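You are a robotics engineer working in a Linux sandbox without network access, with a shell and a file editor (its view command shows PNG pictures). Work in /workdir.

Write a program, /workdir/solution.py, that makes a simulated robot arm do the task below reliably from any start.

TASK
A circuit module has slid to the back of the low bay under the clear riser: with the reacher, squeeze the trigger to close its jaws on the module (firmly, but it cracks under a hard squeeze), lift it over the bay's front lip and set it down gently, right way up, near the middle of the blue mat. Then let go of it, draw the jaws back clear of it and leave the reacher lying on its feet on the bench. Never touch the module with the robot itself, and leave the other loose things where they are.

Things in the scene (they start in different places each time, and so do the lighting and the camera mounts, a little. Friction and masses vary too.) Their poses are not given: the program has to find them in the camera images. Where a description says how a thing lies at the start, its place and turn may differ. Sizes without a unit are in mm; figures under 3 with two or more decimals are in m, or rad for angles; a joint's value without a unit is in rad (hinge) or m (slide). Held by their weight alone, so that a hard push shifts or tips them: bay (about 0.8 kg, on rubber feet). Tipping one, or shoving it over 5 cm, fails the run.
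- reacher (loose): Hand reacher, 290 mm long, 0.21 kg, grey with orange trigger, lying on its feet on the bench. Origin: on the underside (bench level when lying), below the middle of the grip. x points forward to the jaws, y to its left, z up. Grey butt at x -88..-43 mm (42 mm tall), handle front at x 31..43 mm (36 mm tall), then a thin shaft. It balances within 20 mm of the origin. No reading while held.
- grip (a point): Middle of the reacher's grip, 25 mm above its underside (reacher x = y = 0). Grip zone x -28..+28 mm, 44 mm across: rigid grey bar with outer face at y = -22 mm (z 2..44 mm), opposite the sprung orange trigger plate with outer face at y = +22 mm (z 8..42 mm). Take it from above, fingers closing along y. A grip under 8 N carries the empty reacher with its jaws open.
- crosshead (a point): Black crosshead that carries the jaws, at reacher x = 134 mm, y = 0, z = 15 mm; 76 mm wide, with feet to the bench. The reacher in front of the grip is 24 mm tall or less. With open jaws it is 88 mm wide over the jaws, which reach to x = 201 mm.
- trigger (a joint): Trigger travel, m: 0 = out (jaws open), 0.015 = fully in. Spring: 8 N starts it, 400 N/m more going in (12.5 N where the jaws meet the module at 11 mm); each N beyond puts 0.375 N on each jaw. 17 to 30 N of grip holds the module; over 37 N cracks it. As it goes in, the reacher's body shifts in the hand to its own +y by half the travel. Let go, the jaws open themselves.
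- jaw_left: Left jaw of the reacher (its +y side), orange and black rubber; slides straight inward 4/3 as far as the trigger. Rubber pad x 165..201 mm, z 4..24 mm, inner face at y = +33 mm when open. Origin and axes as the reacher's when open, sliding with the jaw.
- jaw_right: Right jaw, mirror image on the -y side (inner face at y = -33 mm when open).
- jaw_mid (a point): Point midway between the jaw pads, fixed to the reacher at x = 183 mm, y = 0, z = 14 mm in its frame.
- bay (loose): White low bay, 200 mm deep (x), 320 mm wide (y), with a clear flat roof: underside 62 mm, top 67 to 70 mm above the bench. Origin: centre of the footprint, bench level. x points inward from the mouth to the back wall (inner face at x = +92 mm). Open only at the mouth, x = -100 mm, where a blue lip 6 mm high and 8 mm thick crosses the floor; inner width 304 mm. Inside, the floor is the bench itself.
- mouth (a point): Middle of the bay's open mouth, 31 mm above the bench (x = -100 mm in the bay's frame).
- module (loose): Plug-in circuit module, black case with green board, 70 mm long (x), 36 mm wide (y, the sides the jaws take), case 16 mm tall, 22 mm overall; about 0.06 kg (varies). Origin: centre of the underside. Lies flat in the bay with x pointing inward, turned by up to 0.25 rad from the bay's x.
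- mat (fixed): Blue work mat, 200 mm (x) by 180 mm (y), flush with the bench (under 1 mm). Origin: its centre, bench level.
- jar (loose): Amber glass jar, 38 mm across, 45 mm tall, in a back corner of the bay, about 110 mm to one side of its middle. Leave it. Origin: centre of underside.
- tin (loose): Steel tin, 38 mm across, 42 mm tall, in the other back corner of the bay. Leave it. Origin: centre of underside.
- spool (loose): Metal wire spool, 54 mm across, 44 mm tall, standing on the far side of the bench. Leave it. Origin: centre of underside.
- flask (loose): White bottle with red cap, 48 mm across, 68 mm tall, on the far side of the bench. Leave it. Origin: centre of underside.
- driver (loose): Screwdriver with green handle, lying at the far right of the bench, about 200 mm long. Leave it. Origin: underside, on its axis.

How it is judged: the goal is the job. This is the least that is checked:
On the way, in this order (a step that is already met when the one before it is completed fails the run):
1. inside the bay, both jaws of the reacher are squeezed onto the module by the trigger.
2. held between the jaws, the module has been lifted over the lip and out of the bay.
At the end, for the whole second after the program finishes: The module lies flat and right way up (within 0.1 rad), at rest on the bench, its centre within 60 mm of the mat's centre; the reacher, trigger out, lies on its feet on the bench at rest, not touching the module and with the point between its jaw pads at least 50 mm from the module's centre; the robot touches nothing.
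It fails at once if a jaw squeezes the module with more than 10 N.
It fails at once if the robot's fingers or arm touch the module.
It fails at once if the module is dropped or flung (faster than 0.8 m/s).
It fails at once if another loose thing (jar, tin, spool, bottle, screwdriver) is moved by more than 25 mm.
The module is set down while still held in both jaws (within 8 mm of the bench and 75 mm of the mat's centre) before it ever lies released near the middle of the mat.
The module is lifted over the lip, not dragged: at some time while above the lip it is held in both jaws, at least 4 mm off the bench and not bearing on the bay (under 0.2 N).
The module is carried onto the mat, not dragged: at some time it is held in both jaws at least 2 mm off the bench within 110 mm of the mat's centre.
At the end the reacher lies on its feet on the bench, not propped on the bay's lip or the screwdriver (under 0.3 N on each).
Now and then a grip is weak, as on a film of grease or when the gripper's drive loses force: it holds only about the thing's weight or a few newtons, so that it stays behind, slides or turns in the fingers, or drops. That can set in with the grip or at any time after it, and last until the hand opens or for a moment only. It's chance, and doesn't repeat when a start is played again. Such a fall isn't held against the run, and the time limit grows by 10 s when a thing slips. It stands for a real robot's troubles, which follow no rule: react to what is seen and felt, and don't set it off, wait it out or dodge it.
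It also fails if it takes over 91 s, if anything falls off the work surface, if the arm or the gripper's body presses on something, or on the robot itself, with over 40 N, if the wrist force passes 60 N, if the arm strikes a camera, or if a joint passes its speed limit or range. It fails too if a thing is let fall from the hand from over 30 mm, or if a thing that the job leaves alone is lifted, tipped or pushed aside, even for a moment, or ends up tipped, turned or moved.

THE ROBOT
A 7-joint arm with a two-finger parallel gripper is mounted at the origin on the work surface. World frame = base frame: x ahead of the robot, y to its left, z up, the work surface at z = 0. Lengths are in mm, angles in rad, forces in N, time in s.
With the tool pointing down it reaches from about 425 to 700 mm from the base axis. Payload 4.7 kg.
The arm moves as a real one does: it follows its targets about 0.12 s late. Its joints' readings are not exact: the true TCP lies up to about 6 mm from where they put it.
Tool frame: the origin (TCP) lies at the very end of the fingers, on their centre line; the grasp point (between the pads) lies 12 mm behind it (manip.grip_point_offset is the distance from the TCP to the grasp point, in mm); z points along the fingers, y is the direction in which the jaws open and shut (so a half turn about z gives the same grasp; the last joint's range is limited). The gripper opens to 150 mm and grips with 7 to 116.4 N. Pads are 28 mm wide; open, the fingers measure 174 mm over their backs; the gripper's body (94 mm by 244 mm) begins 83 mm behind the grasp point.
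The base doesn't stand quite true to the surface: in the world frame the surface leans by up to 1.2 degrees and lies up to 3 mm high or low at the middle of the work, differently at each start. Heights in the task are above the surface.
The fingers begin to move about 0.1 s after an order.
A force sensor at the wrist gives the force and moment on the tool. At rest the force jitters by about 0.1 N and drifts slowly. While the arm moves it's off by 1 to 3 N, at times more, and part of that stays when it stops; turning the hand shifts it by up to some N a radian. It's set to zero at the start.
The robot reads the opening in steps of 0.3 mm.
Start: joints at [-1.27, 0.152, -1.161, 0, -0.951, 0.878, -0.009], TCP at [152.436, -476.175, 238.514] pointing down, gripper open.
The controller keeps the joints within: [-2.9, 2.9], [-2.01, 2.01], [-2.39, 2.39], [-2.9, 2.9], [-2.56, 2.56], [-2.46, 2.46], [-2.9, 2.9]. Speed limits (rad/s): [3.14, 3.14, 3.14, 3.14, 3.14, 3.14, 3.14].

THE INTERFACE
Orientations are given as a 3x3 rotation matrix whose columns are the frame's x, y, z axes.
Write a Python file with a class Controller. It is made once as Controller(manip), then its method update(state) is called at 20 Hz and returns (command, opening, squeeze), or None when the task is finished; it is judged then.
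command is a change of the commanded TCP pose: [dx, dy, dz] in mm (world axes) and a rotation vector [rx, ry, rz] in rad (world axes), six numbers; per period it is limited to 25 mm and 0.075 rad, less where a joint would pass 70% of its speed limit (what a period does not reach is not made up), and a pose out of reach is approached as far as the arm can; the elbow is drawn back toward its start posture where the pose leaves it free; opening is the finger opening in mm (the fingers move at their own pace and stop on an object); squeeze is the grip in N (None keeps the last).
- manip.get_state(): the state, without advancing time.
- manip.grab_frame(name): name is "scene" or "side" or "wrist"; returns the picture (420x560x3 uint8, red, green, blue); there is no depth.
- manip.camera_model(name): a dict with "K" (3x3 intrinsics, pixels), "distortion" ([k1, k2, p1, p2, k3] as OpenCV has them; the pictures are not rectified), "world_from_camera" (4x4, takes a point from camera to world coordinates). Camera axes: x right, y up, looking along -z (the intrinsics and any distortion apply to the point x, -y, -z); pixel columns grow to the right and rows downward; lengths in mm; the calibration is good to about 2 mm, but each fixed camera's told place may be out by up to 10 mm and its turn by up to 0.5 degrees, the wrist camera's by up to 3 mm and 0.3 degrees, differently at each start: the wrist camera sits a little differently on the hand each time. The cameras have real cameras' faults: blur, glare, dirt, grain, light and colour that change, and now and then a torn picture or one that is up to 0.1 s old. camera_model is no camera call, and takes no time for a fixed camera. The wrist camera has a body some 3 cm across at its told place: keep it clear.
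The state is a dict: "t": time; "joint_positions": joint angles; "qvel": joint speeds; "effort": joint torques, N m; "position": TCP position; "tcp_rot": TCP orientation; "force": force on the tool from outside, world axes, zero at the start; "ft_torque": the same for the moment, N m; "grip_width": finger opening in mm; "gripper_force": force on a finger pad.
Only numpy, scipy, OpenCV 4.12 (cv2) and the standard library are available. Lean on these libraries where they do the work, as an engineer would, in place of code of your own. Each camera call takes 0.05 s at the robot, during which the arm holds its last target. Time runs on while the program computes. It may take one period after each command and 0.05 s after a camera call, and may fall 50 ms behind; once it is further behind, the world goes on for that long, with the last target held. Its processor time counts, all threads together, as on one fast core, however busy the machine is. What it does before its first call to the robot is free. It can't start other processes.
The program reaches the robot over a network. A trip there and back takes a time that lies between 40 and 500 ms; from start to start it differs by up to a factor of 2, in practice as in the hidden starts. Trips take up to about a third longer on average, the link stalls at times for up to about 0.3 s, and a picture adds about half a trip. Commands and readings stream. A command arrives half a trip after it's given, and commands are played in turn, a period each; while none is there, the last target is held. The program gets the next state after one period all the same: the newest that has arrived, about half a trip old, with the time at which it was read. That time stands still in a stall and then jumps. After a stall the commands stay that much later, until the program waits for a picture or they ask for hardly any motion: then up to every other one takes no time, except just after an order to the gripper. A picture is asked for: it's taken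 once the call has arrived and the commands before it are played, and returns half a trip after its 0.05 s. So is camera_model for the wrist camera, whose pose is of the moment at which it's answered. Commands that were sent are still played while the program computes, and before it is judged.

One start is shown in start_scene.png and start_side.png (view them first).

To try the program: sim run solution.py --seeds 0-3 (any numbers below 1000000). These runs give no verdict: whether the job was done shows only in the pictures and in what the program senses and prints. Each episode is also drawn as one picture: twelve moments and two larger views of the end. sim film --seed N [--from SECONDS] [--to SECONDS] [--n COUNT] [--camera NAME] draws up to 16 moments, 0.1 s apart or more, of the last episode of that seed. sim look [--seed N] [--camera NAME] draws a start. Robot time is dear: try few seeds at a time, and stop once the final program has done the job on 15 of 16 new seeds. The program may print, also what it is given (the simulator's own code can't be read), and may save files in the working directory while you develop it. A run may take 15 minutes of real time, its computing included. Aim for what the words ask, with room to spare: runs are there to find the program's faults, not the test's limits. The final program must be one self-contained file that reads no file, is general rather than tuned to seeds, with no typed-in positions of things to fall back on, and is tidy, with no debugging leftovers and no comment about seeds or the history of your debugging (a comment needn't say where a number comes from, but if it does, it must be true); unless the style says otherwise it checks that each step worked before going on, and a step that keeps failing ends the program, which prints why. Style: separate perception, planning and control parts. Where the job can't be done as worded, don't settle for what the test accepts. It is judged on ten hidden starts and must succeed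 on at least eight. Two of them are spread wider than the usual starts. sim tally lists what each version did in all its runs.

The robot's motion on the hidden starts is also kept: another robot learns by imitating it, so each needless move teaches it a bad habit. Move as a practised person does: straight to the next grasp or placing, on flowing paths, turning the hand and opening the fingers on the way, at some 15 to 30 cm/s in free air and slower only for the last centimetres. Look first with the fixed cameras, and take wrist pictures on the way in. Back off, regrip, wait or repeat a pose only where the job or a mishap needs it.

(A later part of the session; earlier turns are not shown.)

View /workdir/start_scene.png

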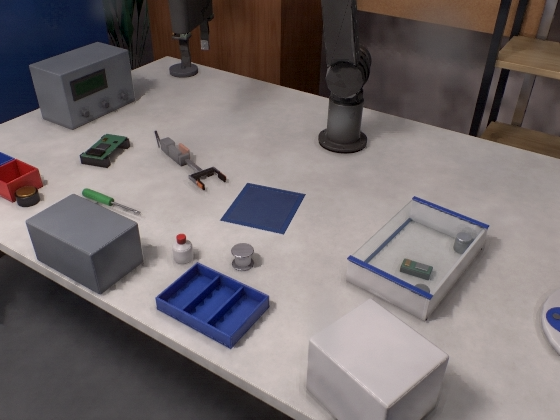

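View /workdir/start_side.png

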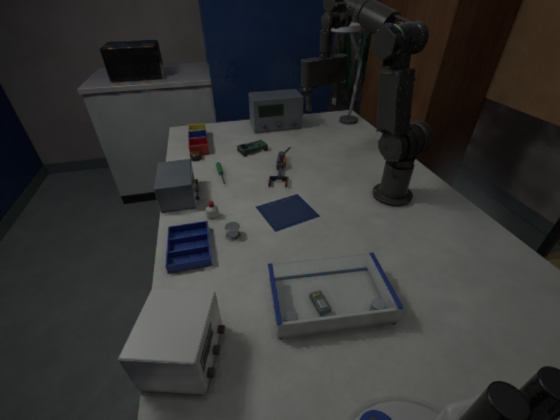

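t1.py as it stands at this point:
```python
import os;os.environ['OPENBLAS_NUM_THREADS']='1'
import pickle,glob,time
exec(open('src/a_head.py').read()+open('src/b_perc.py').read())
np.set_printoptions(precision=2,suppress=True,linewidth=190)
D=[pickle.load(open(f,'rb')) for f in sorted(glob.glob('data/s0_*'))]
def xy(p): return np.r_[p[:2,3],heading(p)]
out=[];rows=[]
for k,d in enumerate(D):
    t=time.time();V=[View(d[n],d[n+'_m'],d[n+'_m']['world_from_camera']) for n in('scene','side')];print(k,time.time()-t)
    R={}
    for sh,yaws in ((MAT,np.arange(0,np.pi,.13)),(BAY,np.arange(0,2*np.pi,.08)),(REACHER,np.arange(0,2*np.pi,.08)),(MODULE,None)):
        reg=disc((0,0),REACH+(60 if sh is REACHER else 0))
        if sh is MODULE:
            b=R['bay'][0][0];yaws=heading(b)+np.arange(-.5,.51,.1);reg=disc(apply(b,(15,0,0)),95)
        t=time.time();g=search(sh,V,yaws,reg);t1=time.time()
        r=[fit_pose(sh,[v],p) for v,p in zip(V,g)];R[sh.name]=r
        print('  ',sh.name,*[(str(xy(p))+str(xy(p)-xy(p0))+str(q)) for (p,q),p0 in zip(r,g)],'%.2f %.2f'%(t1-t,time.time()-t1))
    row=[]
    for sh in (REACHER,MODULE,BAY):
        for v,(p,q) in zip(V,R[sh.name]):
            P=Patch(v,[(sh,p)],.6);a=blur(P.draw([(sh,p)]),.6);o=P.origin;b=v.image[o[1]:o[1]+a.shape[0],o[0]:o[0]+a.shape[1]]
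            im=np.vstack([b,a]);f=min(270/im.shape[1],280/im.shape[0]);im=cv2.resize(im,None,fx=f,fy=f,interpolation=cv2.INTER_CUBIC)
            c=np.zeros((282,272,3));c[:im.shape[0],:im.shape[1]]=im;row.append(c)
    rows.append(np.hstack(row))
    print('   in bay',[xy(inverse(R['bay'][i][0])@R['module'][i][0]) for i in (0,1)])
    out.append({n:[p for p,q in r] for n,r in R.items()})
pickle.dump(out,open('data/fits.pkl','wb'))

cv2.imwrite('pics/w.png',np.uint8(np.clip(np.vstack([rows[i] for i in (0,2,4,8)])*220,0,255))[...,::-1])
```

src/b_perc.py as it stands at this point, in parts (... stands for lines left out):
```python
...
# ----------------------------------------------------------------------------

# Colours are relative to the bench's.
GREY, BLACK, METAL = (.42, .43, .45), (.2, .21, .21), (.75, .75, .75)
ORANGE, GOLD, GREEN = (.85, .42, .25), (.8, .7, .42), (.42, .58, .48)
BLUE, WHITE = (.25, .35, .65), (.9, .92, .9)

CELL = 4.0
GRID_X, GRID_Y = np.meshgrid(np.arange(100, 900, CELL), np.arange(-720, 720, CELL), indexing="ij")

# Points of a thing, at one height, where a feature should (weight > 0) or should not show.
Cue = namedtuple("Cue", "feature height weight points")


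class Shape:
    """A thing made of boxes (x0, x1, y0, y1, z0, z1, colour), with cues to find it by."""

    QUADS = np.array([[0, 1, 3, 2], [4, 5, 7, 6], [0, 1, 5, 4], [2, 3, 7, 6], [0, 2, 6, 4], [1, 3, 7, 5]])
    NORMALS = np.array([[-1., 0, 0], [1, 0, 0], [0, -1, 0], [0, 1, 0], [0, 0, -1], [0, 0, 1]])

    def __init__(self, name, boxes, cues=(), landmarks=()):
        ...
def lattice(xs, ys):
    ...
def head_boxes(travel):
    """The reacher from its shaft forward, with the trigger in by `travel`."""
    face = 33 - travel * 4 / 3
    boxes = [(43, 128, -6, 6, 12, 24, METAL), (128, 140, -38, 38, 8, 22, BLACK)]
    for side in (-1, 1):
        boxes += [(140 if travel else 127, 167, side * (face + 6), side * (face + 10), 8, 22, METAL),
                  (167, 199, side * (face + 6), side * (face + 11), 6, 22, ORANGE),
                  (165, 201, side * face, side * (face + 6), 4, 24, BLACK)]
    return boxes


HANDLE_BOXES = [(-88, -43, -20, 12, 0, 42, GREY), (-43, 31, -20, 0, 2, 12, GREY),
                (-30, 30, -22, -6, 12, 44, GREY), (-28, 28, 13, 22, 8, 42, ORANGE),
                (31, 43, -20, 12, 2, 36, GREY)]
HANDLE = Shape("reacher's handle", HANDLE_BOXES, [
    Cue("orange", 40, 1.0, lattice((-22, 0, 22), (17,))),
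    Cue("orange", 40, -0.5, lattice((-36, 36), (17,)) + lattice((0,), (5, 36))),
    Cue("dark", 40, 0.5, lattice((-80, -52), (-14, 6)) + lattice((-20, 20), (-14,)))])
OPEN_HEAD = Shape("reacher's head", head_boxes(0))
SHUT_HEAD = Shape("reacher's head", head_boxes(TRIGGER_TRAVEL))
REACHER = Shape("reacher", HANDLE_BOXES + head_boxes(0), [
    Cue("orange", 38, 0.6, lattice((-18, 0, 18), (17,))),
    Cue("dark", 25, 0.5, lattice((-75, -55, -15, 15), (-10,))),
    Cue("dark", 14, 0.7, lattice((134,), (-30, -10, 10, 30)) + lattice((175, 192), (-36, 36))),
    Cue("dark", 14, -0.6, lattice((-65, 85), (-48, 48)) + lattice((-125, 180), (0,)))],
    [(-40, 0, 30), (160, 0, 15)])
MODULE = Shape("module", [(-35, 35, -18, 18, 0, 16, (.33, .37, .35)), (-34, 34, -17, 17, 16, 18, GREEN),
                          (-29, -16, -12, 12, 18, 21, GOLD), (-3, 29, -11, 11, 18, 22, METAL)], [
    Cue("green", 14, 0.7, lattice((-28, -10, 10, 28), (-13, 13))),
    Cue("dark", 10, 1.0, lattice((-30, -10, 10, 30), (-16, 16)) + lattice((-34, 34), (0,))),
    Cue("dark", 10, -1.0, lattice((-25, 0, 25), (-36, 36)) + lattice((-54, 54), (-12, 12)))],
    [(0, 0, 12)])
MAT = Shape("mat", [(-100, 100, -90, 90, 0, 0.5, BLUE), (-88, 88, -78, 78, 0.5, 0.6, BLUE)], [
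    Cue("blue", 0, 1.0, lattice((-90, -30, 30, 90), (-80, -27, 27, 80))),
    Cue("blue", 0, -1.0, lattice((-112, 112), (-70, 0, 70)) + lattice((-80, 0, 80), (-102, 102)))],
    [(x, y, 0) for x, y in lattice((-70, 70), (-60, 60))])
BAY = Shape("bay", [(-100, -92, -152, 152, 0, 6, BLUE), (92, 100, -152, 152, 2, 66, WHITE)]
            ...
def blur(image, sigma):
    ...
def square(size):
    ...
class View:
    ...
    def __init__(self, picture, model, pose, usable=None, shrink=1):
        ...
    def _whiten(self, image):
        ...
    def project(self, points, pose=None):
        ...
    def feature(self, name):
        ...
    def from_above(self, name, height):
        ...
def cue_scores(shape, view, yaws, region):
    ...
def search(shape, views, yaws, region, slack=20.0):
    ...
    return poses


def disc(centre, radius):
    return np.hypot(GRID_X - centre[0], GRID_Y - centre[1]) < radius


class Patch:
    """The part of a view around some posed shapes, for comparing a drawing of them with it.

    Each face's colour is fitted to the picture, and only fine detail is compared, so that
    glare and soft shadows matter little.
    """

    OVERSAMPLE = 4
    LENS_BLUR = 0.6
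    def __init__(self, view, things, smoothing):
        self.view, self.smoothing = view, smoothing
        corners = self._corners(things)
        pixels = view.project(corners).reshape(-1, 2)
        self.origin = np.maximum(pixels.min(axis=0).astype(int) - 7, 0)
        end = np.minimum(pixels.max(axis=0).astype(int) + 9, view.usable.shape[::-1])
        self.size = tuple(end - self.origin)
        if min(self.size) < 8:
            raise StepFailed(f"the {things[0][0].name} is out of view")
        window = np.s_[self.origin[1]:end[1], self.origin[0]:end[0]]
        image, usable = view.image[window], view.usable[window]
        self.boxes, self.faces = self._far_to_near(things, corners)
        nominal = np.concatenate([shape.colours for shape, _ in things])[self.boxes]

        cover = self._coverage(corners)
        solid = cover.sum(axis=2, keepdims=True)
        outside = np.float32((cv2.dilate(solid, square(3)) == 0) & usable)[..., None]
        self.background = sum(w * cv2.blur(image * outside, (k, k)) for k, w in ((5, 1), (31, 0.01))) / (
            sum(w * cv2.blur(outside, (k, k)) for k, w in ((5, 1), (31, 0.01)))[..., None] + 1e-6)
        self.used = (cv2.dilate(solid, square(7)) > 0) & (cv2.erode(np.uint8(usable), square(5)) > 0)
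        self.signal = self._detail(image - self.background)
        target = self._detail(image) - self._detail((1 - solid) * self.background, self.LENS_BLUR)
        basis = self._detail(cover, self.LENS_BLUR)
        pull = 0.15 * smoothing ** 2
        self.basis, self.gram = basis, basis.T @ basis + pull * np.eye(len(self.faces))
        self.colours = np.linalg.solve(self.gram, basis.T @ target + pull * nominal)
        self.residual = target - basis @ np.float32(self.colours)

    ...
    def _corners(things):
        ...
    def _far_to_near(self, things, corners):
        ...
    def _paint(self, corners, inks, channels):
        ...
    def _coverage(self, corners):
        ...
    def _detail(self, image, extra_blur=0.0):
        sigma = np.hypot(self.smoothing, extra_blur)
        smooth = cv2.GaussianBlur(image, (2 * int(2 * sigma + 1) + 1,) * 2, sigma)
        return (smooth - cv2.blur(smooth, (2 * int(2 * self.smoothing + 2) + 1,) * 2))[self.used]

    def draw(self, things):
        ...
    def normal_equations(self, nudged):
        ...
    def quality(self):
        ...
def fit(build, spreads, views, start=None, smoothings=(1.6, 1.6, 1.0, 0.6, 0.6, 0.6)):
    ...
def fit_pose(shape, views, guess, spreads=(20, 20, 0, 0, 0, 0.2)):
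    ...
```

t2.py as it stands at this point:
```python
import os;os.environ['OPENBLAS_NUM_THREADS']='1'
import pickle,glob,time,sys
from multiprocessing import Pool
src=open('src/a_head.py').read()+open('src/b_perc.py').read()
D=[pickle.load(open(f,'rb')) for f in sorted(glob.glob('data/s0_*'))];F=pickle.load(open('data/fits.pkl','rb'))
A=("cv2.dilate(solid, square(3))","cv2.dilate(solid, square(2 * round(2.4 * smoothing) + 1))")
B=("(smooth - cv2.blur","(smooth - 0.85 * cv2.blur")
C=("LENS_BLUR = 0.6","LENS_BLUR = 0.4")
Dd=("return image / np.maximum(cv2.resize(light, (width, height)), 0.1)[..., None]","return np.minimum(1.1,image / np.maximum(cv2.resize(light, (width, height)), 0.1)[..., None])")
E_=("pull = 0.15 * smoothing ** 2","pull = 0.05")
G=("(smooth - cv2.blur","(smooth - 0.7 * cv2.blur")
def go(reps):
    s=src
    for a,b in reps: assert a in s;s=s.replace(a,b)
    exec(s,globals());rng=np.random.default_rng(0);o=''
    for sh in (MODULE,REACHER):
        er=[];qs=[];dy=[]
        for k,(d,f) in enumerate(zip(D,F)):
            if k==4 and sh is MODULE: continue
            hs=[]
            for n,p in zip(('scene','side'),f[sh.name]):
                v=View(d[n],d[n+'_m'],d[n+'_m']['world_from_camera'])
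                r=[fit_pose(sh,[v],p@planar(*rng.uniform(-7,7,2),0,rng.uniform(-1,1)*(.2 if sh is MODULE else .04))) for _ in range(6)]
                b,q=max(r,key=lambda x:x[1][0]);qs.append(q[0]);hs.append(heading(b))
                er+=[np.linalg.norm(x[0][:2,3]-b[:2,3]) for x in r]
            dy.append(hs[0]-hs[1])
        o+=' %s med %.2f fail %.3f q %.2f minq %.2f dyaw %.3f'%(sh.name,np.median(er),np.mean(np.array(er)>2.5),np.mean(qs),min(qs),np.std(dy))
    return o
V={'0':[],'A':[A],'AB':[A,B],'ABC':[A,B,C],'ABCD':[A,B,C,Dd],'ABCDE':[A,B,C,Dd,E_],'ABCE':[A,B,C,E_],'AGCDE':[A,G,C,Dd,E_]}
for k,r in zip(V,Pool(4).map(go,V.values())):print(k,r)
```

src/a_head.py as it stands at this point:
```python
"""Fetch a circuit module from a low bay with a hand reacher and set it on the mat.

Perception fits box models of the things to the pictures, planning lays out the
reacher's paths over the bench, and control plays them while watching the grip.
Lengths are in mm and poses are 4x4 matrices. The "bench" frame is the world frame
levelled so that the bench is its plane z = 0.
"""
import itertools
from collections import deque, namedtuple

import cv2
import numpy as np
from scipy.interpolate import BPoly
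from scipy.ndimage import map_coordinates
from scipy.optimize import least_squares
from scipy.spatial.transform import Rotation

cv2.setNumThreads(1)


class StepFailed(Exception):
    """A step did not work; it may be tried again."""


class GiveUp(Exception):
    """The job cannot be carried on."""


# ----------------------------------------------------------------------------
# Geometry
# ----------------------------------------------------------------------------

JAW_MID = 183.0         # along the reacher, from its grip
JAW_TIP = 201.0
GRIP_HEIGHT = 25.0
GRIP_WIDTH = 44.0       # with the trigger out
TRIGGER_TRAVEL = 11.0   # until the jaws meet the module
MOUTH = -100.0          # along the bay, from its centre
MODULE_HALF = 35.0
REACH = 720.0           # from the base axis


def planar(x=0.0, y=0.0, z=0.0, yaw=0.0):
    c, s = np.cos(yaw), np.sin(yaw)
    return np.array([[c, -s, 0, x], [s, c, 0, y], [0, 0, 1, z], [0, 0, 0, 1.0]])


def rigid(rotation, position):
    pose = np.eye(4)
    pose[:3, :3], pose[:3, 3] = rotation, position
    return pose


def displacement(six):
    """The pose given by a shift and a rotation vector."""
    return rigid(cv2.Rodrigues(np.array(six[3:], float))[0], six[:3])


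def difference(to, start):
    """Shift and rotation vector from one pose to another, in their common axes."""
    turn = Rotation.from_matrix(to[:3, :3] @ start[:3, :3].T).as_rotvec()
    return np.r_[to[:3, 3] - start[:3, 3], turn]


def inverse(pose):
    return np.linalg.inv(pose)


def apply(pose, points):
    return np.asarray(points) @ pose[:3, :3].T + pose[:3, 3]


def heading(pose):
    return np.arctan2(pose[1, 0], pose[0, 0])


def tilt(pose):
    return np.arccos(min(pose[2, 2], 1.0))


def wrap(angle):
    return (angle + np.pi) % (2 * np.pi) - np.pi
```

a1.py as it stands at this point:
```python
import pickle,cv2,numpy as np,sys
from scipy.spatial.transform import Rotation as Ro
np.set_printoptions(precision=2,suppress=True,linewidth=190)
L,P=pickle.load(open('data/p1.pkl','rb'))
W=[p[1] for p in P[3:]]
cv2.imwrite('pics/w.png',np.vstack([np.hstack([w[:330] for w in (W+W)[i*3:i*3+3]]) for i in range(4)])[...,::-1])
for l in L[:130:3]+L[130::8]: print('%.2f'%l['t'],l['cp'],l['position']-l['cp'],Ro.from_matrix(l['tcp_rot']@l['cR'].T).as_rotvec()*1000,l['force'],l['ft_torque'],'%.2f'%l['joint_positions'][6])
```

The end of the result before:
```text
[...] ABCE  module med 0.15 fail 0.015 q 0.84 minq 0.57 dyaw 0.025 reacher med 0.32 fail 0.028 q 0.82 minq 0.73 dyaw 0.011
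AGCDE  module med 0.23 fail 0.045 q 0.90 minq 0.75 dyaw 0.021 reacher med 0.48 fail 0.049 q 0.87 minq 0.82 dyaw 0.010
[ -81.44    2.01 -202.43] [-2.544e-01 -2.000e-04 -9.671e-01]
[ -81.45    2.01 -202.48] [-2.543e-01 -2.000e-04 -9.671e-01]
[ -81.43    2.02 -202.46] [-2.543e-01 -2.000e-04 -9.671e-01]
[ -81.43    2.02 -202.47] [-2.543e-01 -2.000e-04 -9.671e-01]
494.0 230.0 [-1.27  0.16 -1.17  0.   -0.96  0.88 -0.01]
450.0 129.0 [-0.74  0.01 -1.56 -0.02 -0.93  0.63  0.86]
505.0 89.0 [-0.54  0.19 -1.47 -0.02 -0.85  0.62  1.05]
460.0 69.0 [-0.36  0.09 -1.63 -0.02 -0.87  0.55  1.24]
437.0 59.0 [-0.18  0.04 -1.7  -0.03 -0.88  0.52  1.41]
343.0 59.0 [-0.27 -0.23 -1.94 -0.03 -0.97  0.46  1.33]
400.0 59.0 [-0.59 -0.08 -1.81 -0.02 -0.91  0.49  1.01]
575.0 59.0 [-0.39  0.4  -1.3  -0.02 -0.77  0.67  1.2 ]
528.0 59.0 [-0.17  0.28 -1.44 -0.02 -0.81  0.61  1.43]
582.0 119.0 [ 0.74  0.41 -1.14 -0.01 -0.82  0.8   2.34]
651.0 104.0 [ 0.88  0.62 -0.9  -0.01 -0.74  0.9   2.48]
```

```bash
cd /workdir; python3 - <<'E'
p='src/b_perc.py';s=open(p).read()
s=s.replace("        outside = np.float32((cv2.dilate(solid, square(3)) == 0) & usable)[..., None]","        fringe = square(2 * round(2 * smoothing) + 1)\n        outside = np.float32((cv2.dilate(solid, fringe) == 0) & usable)[..., None]")
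s=s.replace("(smooth - cv2.blur","(smooth - 0.85 * cv2.blur")
s+='''def locate(shape, views, yaws, region, slack=20.0):
    """The pose, in each view, of a thing lying on the bench, and the quality of each match."""
    guesses = search(shape, views, yaws, region, slack)
    fits = [fit_pose(shape, [view], guess) for view, guess in zip(views, guesses)]
    poses, quality = [pose for pose, _ in fits], np.concatenate([q for _, q in fits])
    best, worst = quality.argmax(), quality.argmin()
    if quality[worst] < GOOD_MATCH:
        pose, (again,) = fit_pose(shape, [views[worst]], poses[best])
        if again > quality[worst]:
            poses[worst], quality[worst] = pose, again
    if quality[best] < FAIR_MATCH:
        raise StepFailed(f"the {shape.name} was not found")
    return poses, quality


def adjust_cameras(views, sightings):
    """Reconcile the views' sightings (shape, pose per view, quality per view) of things on one plane.

    Returns the bench's pose in the world, the cameras' corrected poses and the things' poses,
    these two in the bench frame.
    """
    middle = planar(*np.mean([poses[0][:2, 3] for _, poses, _ in sightings], axis=0))
    spreads = np.array([2, 0.01, 0.01] + [5, 5, 5, 0.004, 0.004, 0.004] * len(views))
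    seen = [[view.project(apply(pose, shape.landmarks)) for view, pose in zip(views, poses)]
            for shape, poses, _ in sightings]

    def unpack(x):
        errors = x[:len(spreads)] * spreads
        bench = middle @ displacement([0, 0, *errors[:3], 0]) @ inverse(middle)
        cameras = [inverse(bench) @ view.pose @ displacement(error)
                   for view, error in zip(views, errors[3:].reshape(-1, 6))]
        things = [poses[0] @ planar(10 * dx, 10 * dy, 0, turn / 20)
                  for (_, poses, _), (dx, dy, turn) in zip(sightings, x[len(spreads):].reshape(-1, 3))]
        return bench, cameras, things

    def residuals(x):
        _, cameras, things = unpack(x)
        parts = [x[:len(spreads)]]
        for (shape, _, quality), thing, pixels in zip(sightings, things, seen):
            points = apply(thing, shape.landmarks)
            parts += [(view.project(points, camera) - at).ravel() / (0.15 + 3 * (1 - q) ** 2)
                      for view, camera, at, q in zip(views, cameras, pixels, quality)]
        return np.concatenate(parts)

    start = np.zeros(len(spreads) + 3 * len(sightings))
    start = least_squares(residuals, start, method="lm", ftol=1e-2).x
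    return unpack(least_squares(residuals, start, loss="soft_l1", f_scale=2, ftol=1e-2, max_nfev=10).x)


def clutter(views, known):
    """Grid cells where both views show something standing that is none of the known things.

    `known` lists (pose, x0, x1, half width) of those things.
    """
    marks = []
    for view in views:
        edges = view.from_above("edge", 10)
        marked = np.uint8(edges > 0.07 + 2.5 * np.median(edges[edges > 0]))
        marks.append(cv2.morphologyEx(marked, cv2.MORPH_CLOSE, square(9)))
    cells = cv2.morphologyEx(np.minimum(*marks), cv2.MORPH_OPEN, square(3)) > 0
    for pose, x0, x1, half_width in known:
        cells &= ~rectangle(pose, x0, x1, -half_width, half_width)
    return cells


class Perception:
    """Takes the pictures and finds the things in them. Its poses are in the bench frame."""

    FIXED = ("scene", "side")
    ALL_ROUND = np.arange(0, 2 * np.pi, 0.08)

    def __init__(self, manip):
        self.manip = manip
        self.models = {name: manip.camera_model(name) for name in self.FIXED}
        self.cameras = [np.array(self.models[name]["world_from_camera"]) for name in self.FIXED]
        self.mount = None

    def look(self):
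        return [View(self.manip.grab_frame(name), self.models[name], pose)
                for name, pose in zip(self.FIXED, self.cameras)]

    def survey(self):
        """Find everything, correct the fixed cameras, and return the bench's pose and the scene."""
        views = self.look()
        mats, mat_quality = locate(MAT, views, np.arange(0, np.pi, 0.13), disc((0, 0), REACH))
        best = heading(mats[mat_quality.argmax()])
        for i, (view, mat) in enumerate(zip(views, mats)):
            if abs(wrap(heading(mat) - best)) > 0.1:    # the mat looks much the same turned by quarters
                mats[i], (mat_quality[i],) = fit_pose(MAT, [view], planar(*mat[:3, 3], best))
        away = ~disc(mats[0][:2, 3], 120) & disc((0, 0), REACH + JAW_MID)
        rough = search(BAY, views, self.ALL_ROUND, away)[0]
        if rough[:2, 0] @ (rough[:2, 3] - mats[0][:2, 3]) < 0:    # its mouth is on the mat's side
            rough = rough @ planar(yaw=np.pi)
        bays, bay_quality = locate(BAY, views, heading(rough) + np.linspace(-0.12, 0.12, 9), disc(rough[:2, 3], 50))
        sightings = [
            (MAT, mats, mat_quality), (BAY, bays, bay_quality),
            (REACHER, *locate(REACHER, views, self.ALL_ROUND, disc((0, 0), REACH + 80))),
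            (MODULE, *locate(MODULE, views, heading(bays[0]) + np.linspace(-0.4, 0.4, 9),
                             disc(np.mean(bays, axis=0)[:2, 3], 95)))]
        bench, cameras, (mat, bay, reacher, module) = adjust_cameras(views, sightings)
        for view, camera in zip(views, cameras):
            view.pose = camera
        module, quality = fit_pose(MODULE, views, module)
        if quality.min() < FAIR_MATCH:
            raise StepFailed("the cameras disagree about the module")
        self.cameras = cameras
        others = clutter(views, [(mat, -122, 122, 112), (bay, -200, 150, 235), (reacher, -140, 230, 75)])
        return bench, Scene(mat, bay, reacher, module, others)

    def read_wrist_mount(self):
        """Work out where the wrist camera sits on the hand. The arm must be at rest."""
        self.models["wrist"] = self.manip.camera_model("wrist")
        self.mount = inverse(hand_pose(self.manip.get_state())) @ self.models["wrist"]["world_from_camera"]

    def handle(self, bench, guess):
        """The lying reacher as the wrist camera sees it from the viewing place."""
        picture = self.manip.grab_frame("wrist")
        camera = inverse(bench) @ hand_pose(self.manip.get_state()) @ self.mount
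        usable = np.zeros(picture.shape[:2], bool)
        usable[:232] = True                # above the fingers
        usable[172:, 212:365] = False      # the camera's bracket
        view = View(picture, self.models["wrist"], camera, usable, shrink=2)
        rough, = search(HANDLE, [view], np.array([heading(guess)]), disc(guess[:2, 3], 30))
        rough = rigid(guess[:3, :3], [*rough[:2, 3], guess[2, 3]])
        pose, (quality,) = fit_pose(HANDLE, [view], rough, (10, 10, 3, 0, 0, 0.02))
        if quality < FAIR_MATCH:
            raise StepFailed("the wrist camera does not see the reacher's handle")
        return pose

    @staticmethod
    def lying(shape, views, near, radius):
        """A loose thing not far from where it is expected; it may be propped up on something."""
        yaws = heading(near) + np.linspace(-1, 1, 27)
        poses, quality = locate(shape, views, yaws, disc(near[:2, 3], radius), slack=8)
        pose, quality = fit_pose(shape, views, poses[quality.argmax()], (10, 10, 3, 0.03, 0.05, 0.1))
        if quality.mean() < FAIR_MATCH:
            raise StepFailed(f"the {shape.name} was not found lying right way up")
        return pose

    @staticmethod
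    def held(views, expected, load=None):
        """The reacher in the hand, and the module if it is expected at `load` in the reacher's frame."""
        def build(values):
            reacher = expected @ displacement(values[:6])
            if load is None:
                return [(OPEN_HEAD, reacher)]
            return [(SHUT_HEAD, reacher), (MODULE, reacher @ load @ displacement(values[6:]))]

        spreads = [6, 5, 3, 0, 0.02, 0.015] + ([] if load is None else [4, 0, 1.5, 0, 0.04, 0])
        best = None
        for dy, pitch in ((0, 0), (7, 0), (-7, 0), (0, 0.06), (0, -0.06)):
            start = np.zeros(len(spreads))
            start[[1, 4]] = dy, pitch
            values, quality = fit(build, spreads, views, start)
            if best is None or quality.mean() > best[1]:
                best = values, quality.mean()
            if best[1] > GOOD_MATCH:
                break
        if best[1] < FAIR_MATCH:
            raise StepFailed("the reacher is not where the hand should be holding it")
        return [pose for _, pose in build(best[0])]


'''
s=s.replace('''CELL = 4.0
''','''GOOD_MATCH, FAIR_MATCH = 0.65, 0.45

CELL = 4.0
''').replace('''class Shape:''','''@dataclass
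class Scene:
    """Where things were last seen, and the grid cells that other things stand on."""

    mat: np.ndarray
    bay: np.ndarray
    reacher: np.ndarray
    module: np.ndarray
    clutter: np.ndarray


class Shape:''').replace('''class Patch:''','''def rectangle(pose, x0, x1, y0, y1):
    x, y, _ = np.moveaxis(apply(inverse(pose), np.dstack([GRID_X, GRID_Y, 0 * GRID_X])), 2, 0)
    return (x >= x0) & (x <= x1) & (y >= y0) & (y <= y1)


class Patch:''').replace("[(0, 0, 12)])","[(-20, 0, 12), (20, 0, 12)])")
open(p,'w').write(s)
p='src/a_head.py';s=open(p).read()
s=s.replace("from scipy.interpolate import BPoly\n","").replace("namedtuple\n","namedtuple\nfrom dataclasses import dataclass\n").replace("import map_coordinates","import convolve1d, distance_transform_edt, map_coordinates")
s+='''def hand_pose(state):
    return rigid(state["tcp_rot"], state["position"])


'''
open(p,'w').write(s)
E
cat > src/c_plan.py <<'E'
# ----------------------------------------------------------------------------
# Planning
# ----------------------------------------------------------------------------

PERIOD = 0.05
FAST, STEADY, CLOSE, SLOW, CREEP = 270.0, 200.0, 130.0, 60.0, 16.0    # mm/s
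TURN_RADIUS = 260.0     # a turn takes as long as a move along an arc of this radius
CARRY_HEIGHT = 20.0     # clears the lip below and the roof above
HOVER_HEIGHT = 7.0
DRAW_BACK = 80.0
VIEWING_PLACE = (22.0, 70.0, 115.0)    # of the hand, from where it grips the reacher
WRIST_RANGE = 2.78

# The level reacher's x, y, z and yaw, and the speed on the way there.
Stop = namedtuple("Stop", "x y z yaw speed")


def stop_at(pose, speed, z=None):
    return Stop(*pose[:2, 3], pose[2, 3] if z is None else z, heading(pose), speed)


def level(pose):
    return planar(*pose[:2, 3], 0, heading(pose))


def swung(reacher, angle):
    """The reacher turned about the point between its jaws."""
    return reacher @ planar(JAW_MID, yaw=angle) @ planar(-JAW_MID)


def between(a, b, share):
    return planar(*(a[:3, 3] + share * (b[:3, 3] - a[:3, 3])), heading(a) + share * wrap(heading(b) - heading(a)))


def distance(a, b):
    return np.linalg.norm(a[:2, 3] - b[:2, 3])


def trajectory(start, stops, rounding=0.5):
    """A pose for each period, flowing from `start` through the stops with the corners rounded."""
    table = np.array([stop_at(start, 0), *stops])
    table[:, 3] = np.unwrap(table[:, 3])
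    steps = np.diff(table, axis=0)
    lengths = np.maximum(np.linalg.norm(steps[:, :3], axis=1), TURN_RADIUS * abs(steps[:, 3]))
    times = np.r_[0, np.cumsum(lengths / table[1:, 4] + 1e-6)]
    half = round(rounding / PERIOD / 2)
    clock = PERIOD * np.arange(1 - half, np.ceil(times[-1] / PERIOD) + half + 1)
    window = np.hanning(2 * half + 3)[1:-1]
    track = convolve1d([np.interp(clock, times, column) for column in table.T[:4]],
                       window / window.sum(), mode="nearest").T
    lean = difference(inverse(planar(*table[0, :4])) @ start, np.eye(4))
    fade = np.clip(1 - np.arange(1, len(track) + 1) / min(len(track), 15), 0, 1)
    return [planar(*point) @ displacement(lean * share) for point, share in zip(track, fade)]


class Planner:
    """Lays out short paths for the reacher that keep clear of the bay and the other things."""

    # Circles (x, y, radius) that cover the reacher and the fingers on it.
    OUTLINE = np.array([(-68, -4, 26), (-35, -4, 24), (0, -22, 24), (0, 22, 24), (40, 0, 22), (85, 0, 15),
                        (140, -28, 18), (140, 28, 18), (190, -28, 18), (190, 28, 18), (200, 0, 22)], float)
    MARGIN = 22.0

    def __init__(self, scene):
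        self.bay, self.mat = scene.bay, scene.mat
        walls = rectangle(self.bay, MOUTH, 100, -160, 160) & ~rectangle(self.bay, MOUTH, 92, -152, 152)
        corners = rectangle(self.bay, 35, 92, 90, 152) | rectangle(self.bay, 35, 92, -152, -90)
        taken = scene.clutter | walls | corners
        self.clearance = CELL * (distance_transform_edt(~taken) - distance_transform_edt(taken))

    def _cost(self, poses):
        """Length of a route plus penalties for coming near things or the arm's limits."""
        table = np.array([(*pose[:2, 3], heading(pose)) for pose in poses])
        table[:, 2] = np.unwrap(table[:, 2])
        length = np.linalg.norm(np.diff(table, axis=0) * (1, 1, 150), axis=1).sum()
        x, y, yaw = np.linspace(table[:-1], table[1:], 10).reshape(-1, 3).T[..., None]
        along, across, radius = self.OUTLINE.T
        cells = [(x + along * np.cos(yaw) - across * np.sin(yaw) - GRID_X[0, 0]) / CELL,
                 (y + along * np.sin(yaw) + across * np.cos(yaw) - GRID_Y[0, 0]) / CELL]
        room = map_coordinates(self.clearance, cells, order=1, mode="nearest") - radius
        crowding = np.maximum(self.MARGIN - room.min(axis=1), 0) ** 2
        wrist = abs(wrap(np.arctan2(y, x) + np.pi - yaw)).max() - WRIST_RANGE
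        stretch = np.hypot(*table[1:, :2].T).max() - REACH
        return length + 0.3 * crowding.max() + 2 * crowding.mean() + 5000 * max(wrist, 0) + 20 * max(stretch, 0)

    def _route(self, start, end):
        """Poses from start to end: straight, or bent once where that passes things better."""
        middle = between(start, end, 0.5)
        bends = itertools.product((0, -40), (0, -20, 20, -45, 45, -80, 80), (0, -0.2, 0.2))
        return min(([start, middle @ planar(dx, dy, 0, turn), end] for dx, dy, turn in bends), key=self._cost)

    def _depth(self, reacher, along=JAW_TIP):
        """How far the reacher reaches into the bay; negative when it is outside."""
        return apply(inverse(self.bay) @ reacher, [(along, -44, 0), (along, 44, 0)])[:, 0].max() - MOUTH

    @staticmethod
    def to_view(reacher):
        return [stop_at(level(reacher) @ planar(*VIEWING_PLACE), FAST)]

    @staticmethod
    def to_grip(reacher):
        return [stop_at(reacher @ planar(z=62), STEADY), stop_at(reacher @ planar(z=15), CLOSE), stop_at(reacher, SLOW)]

    def to_mouth(self, reacher, module):
        """The way to a halt short of the module, and the pose in which the jaws will take it."""
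        start, square_on = level(reacher), level(module) @ planar(-JAW_MID)
        behind = -(inverse(square_on) @ start)[0, 3]
        standoff = max(self._depth(square_on) + 20, 75)
        if self._depth(start) > 0 or distance(start, square_on) < standoff:
            standoff = np.clip(behind, 0, standoff)

        def option(skew, swing):
            take = swung(square_on, skew)
            halt = swung(take @ planar(-standoff), swing)
            return self._cost([halt, take]) + 1500 * abs(skew) + 100 * abs(swing), halt, take

        _, halt, take = min(itertools.starmap(option, itertools.product(
            np.linspace(-0.2, 0.2, 9), np.linspace(-0.5, 0.5, 11))), key=lambda o: o[0])
        _, bend, _ = self._route(start, halt)
        return [stop_at(start, SLOW, 0.7 * CARRY_HEIGHT), stop_at(bend, FAST, CARRY_HEIGHT),
                stop_at(halt, FAST, CARRY_HEIGHT)], take

    @staticmethod
    def to_module(reacher, take):
        """In over the lip and down around the module, allowing for the shift that the squeeze brings."""
        take = take @ planar(y=-TRIGGER_TRAVEL / 4)
        stops = [stop_at(take @ planar(-4), CLOSE, CARRY_HEIGHT - 2), stop_at(take, SLOW, HOVER_HEIGHT)]
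        if distance(reacher, take) > 70:
            stops.insert(0, stop_at(take @ planar(-50), STEADY, CARRY_HEIGHT))
        return stops

    def to_mat(self, reacher, load):
        """Out over the lip and on to just above the mat, with room behind to draw back into."""
        start = level(reacher)
        inward = (inverse(self.bay) @ self.mat)[0, 3] - (MOUTH - MODULE_HALF - 35)
        spot = self.mat[:2, 3] - np.clip(inward, 0, 35) * self.bay[:2, 0]
        options = [planar(*spot, 0, heading(start) + turn) @ planar(-load[0, 3]) for turn in np.linspace(-1, 1, 41)]
        end = min(options, key=lambda pose: self._cost([pose, pose @ planar(-DRAW_BACK)])
                  + 0.2 * distance(start, pose) + 60 * abs(wrap(heading(pose) - heading(start))))
        _, bend, _ = self._route(start, end)
        last_leg = [between(bend, end, share) for share in np.linspace(0, 1, 11)]
        out = next((pose for pose in last_leg if self._depth(pose, load[0, 3] + MODULE_HALF) < -15), end)
        return [stop_at(bend, STEADY, CARRY_HEIGHT), stop_at(out, STEADY, CARRY_HEIGHT),
                stop_at(end, STEADY, HOVER_HEIGHT + 4), stop_at(end, SLOW, HOVER_HEIGHT)]

    @staticmethod
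    def to_rest(reacher, module):
        """Straight back from the module, just off the bench."""
        start = level(reacher)
        ahead = (inverse(start) @ module)[0, 3] - JAW_MID
        end = start @ planar(min(ahead - DRAW_BACK, 0))
        return [stop_at(start, SLOW, 4), stop_at(end, CLOSE, 5)]


E
cat > src/d_ctrl.py <<'E'
# ----------------------------------------------------------------------------
# Control
# ----------------------------------------------------------------------------

OPEN = 84.0
CARRY_FORCE, HOLD_FORCE = 7.6, 25.0
BUMP_FORCE, TOUCH_FORCE = 14.0, 2.5
DOWNWARD = np.diag([1.0, -1.0, -1.0, 1.0])
START_TARGET = planar(152.436, -476.175, 238.514, np.pi - 1.27 + 0.009) @ DOWNWARD    # the arm's stated start
TRIES = 5


class Arm:
    """Streams pose changes to the robot. Its generators yield one change for each period."""

    def __init__(self, manip):
        self.manip = manip
        self.target = START_TARGET
        self.opening, self.squeeze = 150.0, CARRY_FORCE
        self.recent = deque([manip.get_state()], maxlen=3)

    @property
    def pose(self):
        return hand_pose(self.manip.get_state())

    def felt(self, key):
        """A reading with its spikes removed."""
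        return np.median([state[key] for state in self.recent], axis=0)

    def step(self, pose):
        change, self.target = difference(pose, self.target), pose
        return change

    def wait(self, seconds, until=lambda: False):
        for _ in range(round(seconds / PERIOD)):
            if until():
                return
            yield np.zeros(6)

    def steady(self, key, tolerance):
        """Whether fresh readings show hardly any change."""
        first, last = self.recent[0], self.recent[-1]
        return last["t"] - first["t"] > PERIOD and np.linalg.norm(last[key] - first[key]) < tolerance

    def lag(self):
        return np.linalg.norm(difference(self.target, self.pose) * (1, 1, 1, 150, 150, 150))

    def settle(self):
        yield from self.wait(1.0, lambda: self.lag() < 5 and self.steady("position", 2.5))


class Job:
    """The steps of the task, each checked, with a fresh grip after a mishap."""

    def __init__(self, manip, arm):
        self.arm, self.eyes = arm, Perception(manip)
        self.fresh_hold = planar(z=GRIP_HEIGHT - manip.grip_point_offset) @ DOWNWARD
        self.hold = self.fresh_hold     # the hand's pose in the reacher's frame
        self.width = None               # the finger opening to be expected while the reacher is held
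        self.bench = self.scene = self.planner = None
        self.delivered = False

    def run(self):
        try:
            self.bench, self.scene = self.insist(self.eyes.survey)
            self.planner = Planner(self.scene)
            self.eyes.read_wrist_mount()
            for _ in range(TRIES):
                try:
                    yield from self.take_reacher()
                    if not self.delivered:
                        load = yield from self.take_module()
                        yield from self.deliver(load)
                    yield from self.draw_back()
                except StepFailed as trouble:
                    print(f"Mishap: {trouble}.")
                    yield from self.put_down()
                yield from self.let_go()
                if self.insist(self.review):
                    print("Done: the module is on the mat and the reacher lies clear of it.")
                    return
            raise GiveUp(f"the job was not done in {TRIES} tries")
        except GiveUp as reason:
            print(f"Stopping: {reason}.")

    @staticmethod
    def insist(look, tries=3, failure=GiveUp):
        """Look again if a picture was of no use."""
        for _ in range(tries):
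            try:
                return look()
            except StepFailed as trouble:
                reason = str(trouble)
        raise failure(reason)

    # Motions

    def reacher_at(self, hand):
        return inverse(self.bench) @ hand @ inverse(self.hold)

    @property
    def reacher(self):
        return self.reacher_at(self.arm.target)

    def command(self, reacher):
        return self.arm.step(self.bench @ reacher @ self.hold)

    def move(self, stops, rounding=0.5, until=lambda: False):
        """Play a path, breaking off on a bump or when the grip changes."""
        calm = self.arm.felt("force")
        for pose in trajectory(self.reacher, stops, rounding):
            if until():
                return
            if np.linalg.norm(self.arm.felt("force") - calm) > BUMP_FORCE:
                raise StepFailed("the hand or the reacher bumped into something")
            self.check_grip()
            yield self.command(pose)

    def check_grip(self):
        width = self.arm.felt("grip_width")
        if self.width is not None and abs(width - self.width) > 2.8:
            raise StepFailed(f"the fingers are {width:.1f} mm apart instead of {self.width:.0f} mm")

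    def land(self, stops, depth=-4.0):
        """Follow the stops and creep on down until the bench is felt."""
        end = stops[-1]
        lift = []

        def touched():
            at = self.reacher_at(self.arm.pose)
            if distance(at, planar(end.x, end.y)) < 30:
                lift.append(self.arm.recent[-1]["force"][2])
            return len(lift) > 3 and at[2, 3] < end.z + 2 and min(lift[-2:]) - np.median(lift[:8]) > TOUCH_FORCE

        yield from self.move([*stops, end._replace(z=depth, speed=CREEP)], until=touched)
        yield from self.arm.wait(0.5, touched)
        height = self.reacher_at(self.arm.pose)[2, 3]
        self.bench = self.bench @ planar(z=height)
        yield from self.move([end._replace(z=0.3)], rounding=0.1)

    def work_trigger(self, force, width, follow):
        """Change the grip gradually; the hand follows a share of the reacher's sideways shift."""
        shift = (self.width - width) / 2
        start, before = self.reacher, self.arm.squeeze
        for share in np.linspace(0, 1, 11)[1:]:
            self.arm.squeeze = before + (force - before) * share
            yield self.command(start @ planar(y=-follow * shift * share))
        self.hold, self.width = planar(y=-shift) @ self.hold, width
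        yield from self.arm.wait(1.5, lambda: self.arm.steady("grip_width", 0.4)
                                 and abs(self.arm.felt("gripper_force") - force) < 0.2 * force
                                 and abs(self.arm.felt("grip_width") - width) < 2)
        self.check_grip()

    def measure_hold(self, load=None):
        """See how the reacher sits in the hand, and the module in the jaws, and allow for it."""
        def look():
            views = self.eyes.look()
            hand = self.arm.pose
            return hand, self.eyes.held(views, self.reacher_at(hand) if load is not None else
                                        inverse(self.seen_bench) @ hand @ inverse(self.hold), load)

        yield from self.arm.settle()
        hand, (reacher, *module) = self.insist(look, 2, StepFailed)
        if tilt(reacher) > 0.07 or apply(reacher, (JAW_MID, 0, 0))[2] < 7:
            raise StepFailed("the reacher has slipped in the fingers")
        offset = (hand @ inverse(self.hold))[:3, 3] - apply(self.bench, reacher[:3, 3])
        self.bench = planar(*offset) @ self.bench
        self.hold = inverse(self.bench @ reacher) @ hand
        if module:
            if tilt(module[0]) > 0.15 or module[0][2, 3] < 8:
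                raise StepFailed("the module did not come up with the jaws")
            return inverse(reacher) @ module[0]

    # Steps

    def take_reacher(self):
        self.hold, self.width, self.arm.opening = self.fresh_hold, None, OPEN
        yield from self.move(self.planner.to_view(self.scene.reacher))
        yield from self.arm.settle()
        seen = self.insist(lambda: self.eyes.handle(self.bench, self.scene.reacher))
        self.seen_bench = self.bench
        self.bench = self.bench @ planar(*(seen[:3, 3] - self.scene.reacher[:3, 3]))
        self.scene.reacher = rigid(seen[:3, :3], self.scene.reacher[:3, 3])
        yield from self.move(self.planner.to_grip(self.scene.reacher))
        self.arm.opening, self.arm.squeeze, self.width = 0.0, CARRY_FORCE, GRIP_WIDTH
        yield from self.arm.wait(3, lambda: self.arm.felt("grip_width") < GRIP_WIDTH + 2
                                 and self.arm.steady("grip_width", 0.4))
        self.check_grip()

    def take_module(self):
        stops, take = self.planner.to_mouth(self.reacher, self.scene.module)
        yield from self.move(stops)
        yield from self.measure_hold()
        yield from self.land(self.planner.to_module(self.reacher, take))
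        yield from self.work_trigger(HOLD_FORCE, GRIP_WIDTH - TRIGGER_TRAVEL, follow=0.5)
        yield from self.move([stop_at(self.reacher, SLOW, CARRY_HEIGHT)], rounding=0.3)
        return (yield from self.measure_hold(planar(JAW_MID)))

    def deliver(self, load):
        yield from self.land(self.planner.to_mat(self.reacher, load))
        self.scene.module = self.reacher @ load
        yield from self.work_trigger(CARRY_FORCE, GRIP_WIDTH, follow=0.5)
        self.delivered = True

    def draw_back(self):
        yield from self.land(self.planner.to_rest(self.reacher, self.scene.module), depth=-2.0)

    def put_down(self):
        self.width = None
        yield from self.arm.wait(0.3)
        yield from self.land([stop_at(self.reacher_at(self.arm.pose), SLOW, HOVER_HEIGHT)])

    def let_go(self):
        self.scene.reacher = level(self.reacher)
        self.arm.opening, self.width = OPEN, None
        yield from self.arm.wait(2, lambda: self.arm.felt("grip_width") > GRIP_WIDTH + 6)
        yield from self.move([stop_at(self.reacher, STEADY, 85)])
        yield from self.arm.settle()

    def review(self):
        """Find the reacher and the module again, and tell whether the job is done."""
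        scene, views = self.scene, self.eyes.look()
        scene.reacher = self.eyes.lying(REACHER, views, scene.reacher, 60 if self.delivered else 500)
        jaws = scene.reacher @ planar(JAW_MID)
        scene.module = self.eyes.lying(MODULE, views, scene.module, 60)
        self.delivered &= distance(scene.module, scene.mat) < 45 and tilt(scene.module) < 0.1
        return self.delivered and distance(jaws, scene.module) > 62


class Controller:
    def __init__(self, manip):
        self.arm = Arm(manip)
        self.job = Job(manip, self.arm)
        self.steps = self.job.run()

    def update(self, state):
        self.arm.recent.append(state)
        change = next(self.steps, None)
        return None if change is None else (change, self.arm.opening, self.arm.squeeze)
E
cat > src/z_dbg.py <<'E'


import pickle,time,os
np.set_printoptions(precision=3,suppress=True,linewidth=190)
class _M:
    def __init__(s,m): s.m=m; s.pics=[]; s.grip_point_offset=m.grip_point_offset; s.get_state=m.get_state; s.camera_model=m.camera_model
    def grab_frame(s,n):
        im=s.m.grab_frame(n); s.pics.append((n,im,s.m.get_state())); return im
_C=Controller; _fit=fit; _Q=[]
def fit(*a,**k):
    r=_fit(*a,**k); _Q.append(r[1].round(2)); return r
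def _six(p): return difference(p,np.eye(4))
class Controller(_C):
    def __init__(s,m):
        s.m=_M(m); _C.__init__(s,s.m); s.log=[]; s.calls=[]
        s.id='%d'%(abs(s.job.eyes.cameras[0][0,3])*1000%100000); print('id',s.id)
        def wrapf(n):
            f=getattr(s.job.eyes,n)
            def g(*a):
                _Q.clear(); t=time.process_time(); r=None
                try:
                    r=f(*a); return r
                finally:
                    o=''
                    if r is not None:
                        if n=='survey': o=(_six(r[0]),[np.r_[p[:2,3].round(),round(heading(p),2)] for p in (r[1].reacher,r[1].bay,r[1].module)])
                        if n=='handle': o=_six(inverse(a[1])@r)
                        if n=='held': o=[_six(inverse(a[1])@r[0])]+[_six(inverse(r[0])@x) for x in r[1:]]
                        if n=='lying': o=(_six(inverse(a[2])@r),round(distance(r,s.job.scene.mat),1))
                    s.calls.append((n,len(s.m.pics),[x for x in a if isinstance(x,np.ndarray)]))
                    print(('%.1f %s cpu %.2f %s q %s'%(m.get_state()['t'],n,time.process_time()-t,o,' '.join(map(str,_Q)))).replace('array','').replace('  ',' ').replace('  ',' ').replace('np.float64',''))
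            setattr(s.job.eyes,n,g)
        for n in('survey','handle','held','lying'): wrapf(n)
    def update(s,st):
        r=None
        try:
            r=_C.update(s,st)
        finally:
            g=s.steps; ph=[]
            while g is not None: ph.append(g.__name__); g=g.gi_yieldfrom
            s.ph='/'.join(ph[1:])
            if s.job.bench is not None: s.log.append(dict(st,tg=s.arm.target,op=s.arm.opening,sq=s.arm.squeeze,ph=s.ph,re=s.job.reacher_at(hand_pose(st)),rc=s.job.reacher))
            if r is None: pickle.dump(dict(log=s.log,pics=s.m.pics,models=s.job.eyes.models,cams=s.job.eyes.cameras,calls=s.calls),open('data/r_%s.pkl'%s.id,'wb'))
        return s.inject(r,st) if r is not None else r
    def inject(s,r,st): return r
E
cat > mk.sh <<'E'
cat src/a_head.py src/b_perc.py src/c_plan.py src/d_ctrl.py > solution.py; cat solution.py src/z_dbg.py > dbg.py
E
cat > t3.py <<'E'
import os;os.environ['OPENBLAS_NUM_THREADS']='1'
import pickle,glob,time,sys
from solution import *
np.set_printoptions(precision=3,suppress=True,linewidth=190)
def load():
    D={}
    for f in sorted(glob.glob('data/s0_*')):
        d=pickle.load(open(f,'rb'));D['%d'%(d['scene_m']['world_from_camera'][0,3]*1000%100000)]=d
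    for f in sorted(glob.glob('data/r_*'),key=os.path.getmtime):
        r=pickle.load(open(f,'rb'));D.setdefault(f[7:-4],{'scene':r['pics'][0][1],'side':r['pics'][1][1],'scene_m':r['models']['scene'],'side_m':r['models']['side']})
    return D
class M:
    def __init__(s,d):s.d=d
    def grab_frame(s,n):return s.d[n]
    def camera_model(s,n):return s.d[n+'_m']
if __name__=='__main__':
  o=[]
  for k,d in list(load().items())[int(sys.argv[1]):int(sys.argv[2])]:
    e=Perception(M(d));t=time.time()
    try: b,sc=e.survey()
    except StepFailed as x: print(k,x);continue
    t1=time.time();P=Planner(sc);s1,take=P.to_mouth(sc.reacher,sc.module);s2=P.to_mat(take,planar(JAW_MID));t2=time.time()
    m=inverse(sc.bay)@sc.module
    print(k,'%.2f %.2f'%(t1-t,t2-t1),difference(b,np.eye(4))[3:5],m[:2,3],'%.2f skew %.2f swing %.2f'%(heading(m),heading(take)-heading(sc.module),s1[-1].yaw-heading(take)))
    v=e.look()[0];im=cv2.remap(v.image,v.project(np.dstack([GRID_X,GRID_Y,0*GRID_X])).astype('f4'),None,1)
    im[sc.clutter]=im[sc.clutter]*.6+(.4,0,0);im=cv2.resize(np.uint8(np.clip(im*220,0,255)),None,fx=1.5,fy=1.5)
    def poly(p,pts,c): cv2.polylines(im,[np.int32((apply(p,[(*q,0) for q in pts])[:,1::-1]-(GRID_Y[0,0],GRID_X[0,0]))/CELL*1.5+.5)],True,c)
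    R=[(-88,-20),(127,-10),(127,-44),(201,-44),(201,44),(127,44),(127,10),(-88,20)]
    for p,c in [(sc.reacher,(0,160,0)),(planar(*s1[1][:4]),(0,200,200)),(planar(*s1[2][:4]),(255,255,0)),(take,(255,0,255)),(planar(*s2[-1][:4])@planar(-80),(255,128,0))]:poly(p,R,c)
    poly(sc.bay,[(-100,-160),(100,-160),(100,160),(-100,160)],(0,0,0));poly(sc.mat,[(-100,-90),(100,-90),(100,90),(-100,90)],(255,255,255))
    o.append(im[25:280])
  while len(o)%3:o.append(o[0]*0)
  cv2.imwrite('pics/w.png',np.vstack([np.hstack(o[i:i+3]) for i in range(0,len(o),3)])[...,::-1])
E
sh mk.sh; python3 t3.py 0 12
```

View /workdir/pics/w.png

```text
70377 0.65 0.03 [ 0.01  -0.005] [ 9.265 31.593] 0.12 skew 0.00 swing 0.00
71027 0.48 0.03 [-0.003 -0.001] [-8.813 -6.108] -0.16 skew 0.00 swing 0.00
84984 0.47 0.03 [ 0.004 -0.003] [ 4.067 18.266] -0.21 skew 0.00 swing 0.00
88508 0.61 0.03 [-0.001  0.003] [-3.413 -6.43 ] -0.06 skew 0.00 swing 0.00
96020 0.60 0.03 [ 0.005 -0.004] [  4.342 -10.466] -0.20 skew 0.00 swing 0.00
78624 0.52 0.03 [ 0.009 -0.002] [-10.296  -9.546] -0.22 skew 0.00 swing 0.00
55162 0.53 0.03 [ 0.005 -0.001] [-3.354 29.291] 0.18 skew 0.00 swing 0.00
85206 0.54 0.03 [0.001 0.002] [13.122 11.319] -0.09 skew 0.00 swing 0.00
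11540 0.57 0.03 [-0.003  0.004] [12.31  -8.504] -0.07 skew 0.00 swing 0.00
85013 0.48 0.03 [0.004 0.001] [  2.511 -29.585] 0.16 skew 0.00 swing 0.00
86624 0.47 0.03 [0.003 0.002] [ 7.344 33.633] 0.19 skew 0.00 swing 0.00
57264 0.47 0.03 [-0.    -0.001] [-8.397 34.295] -0.20 skew 0.00 swing 0.00
```

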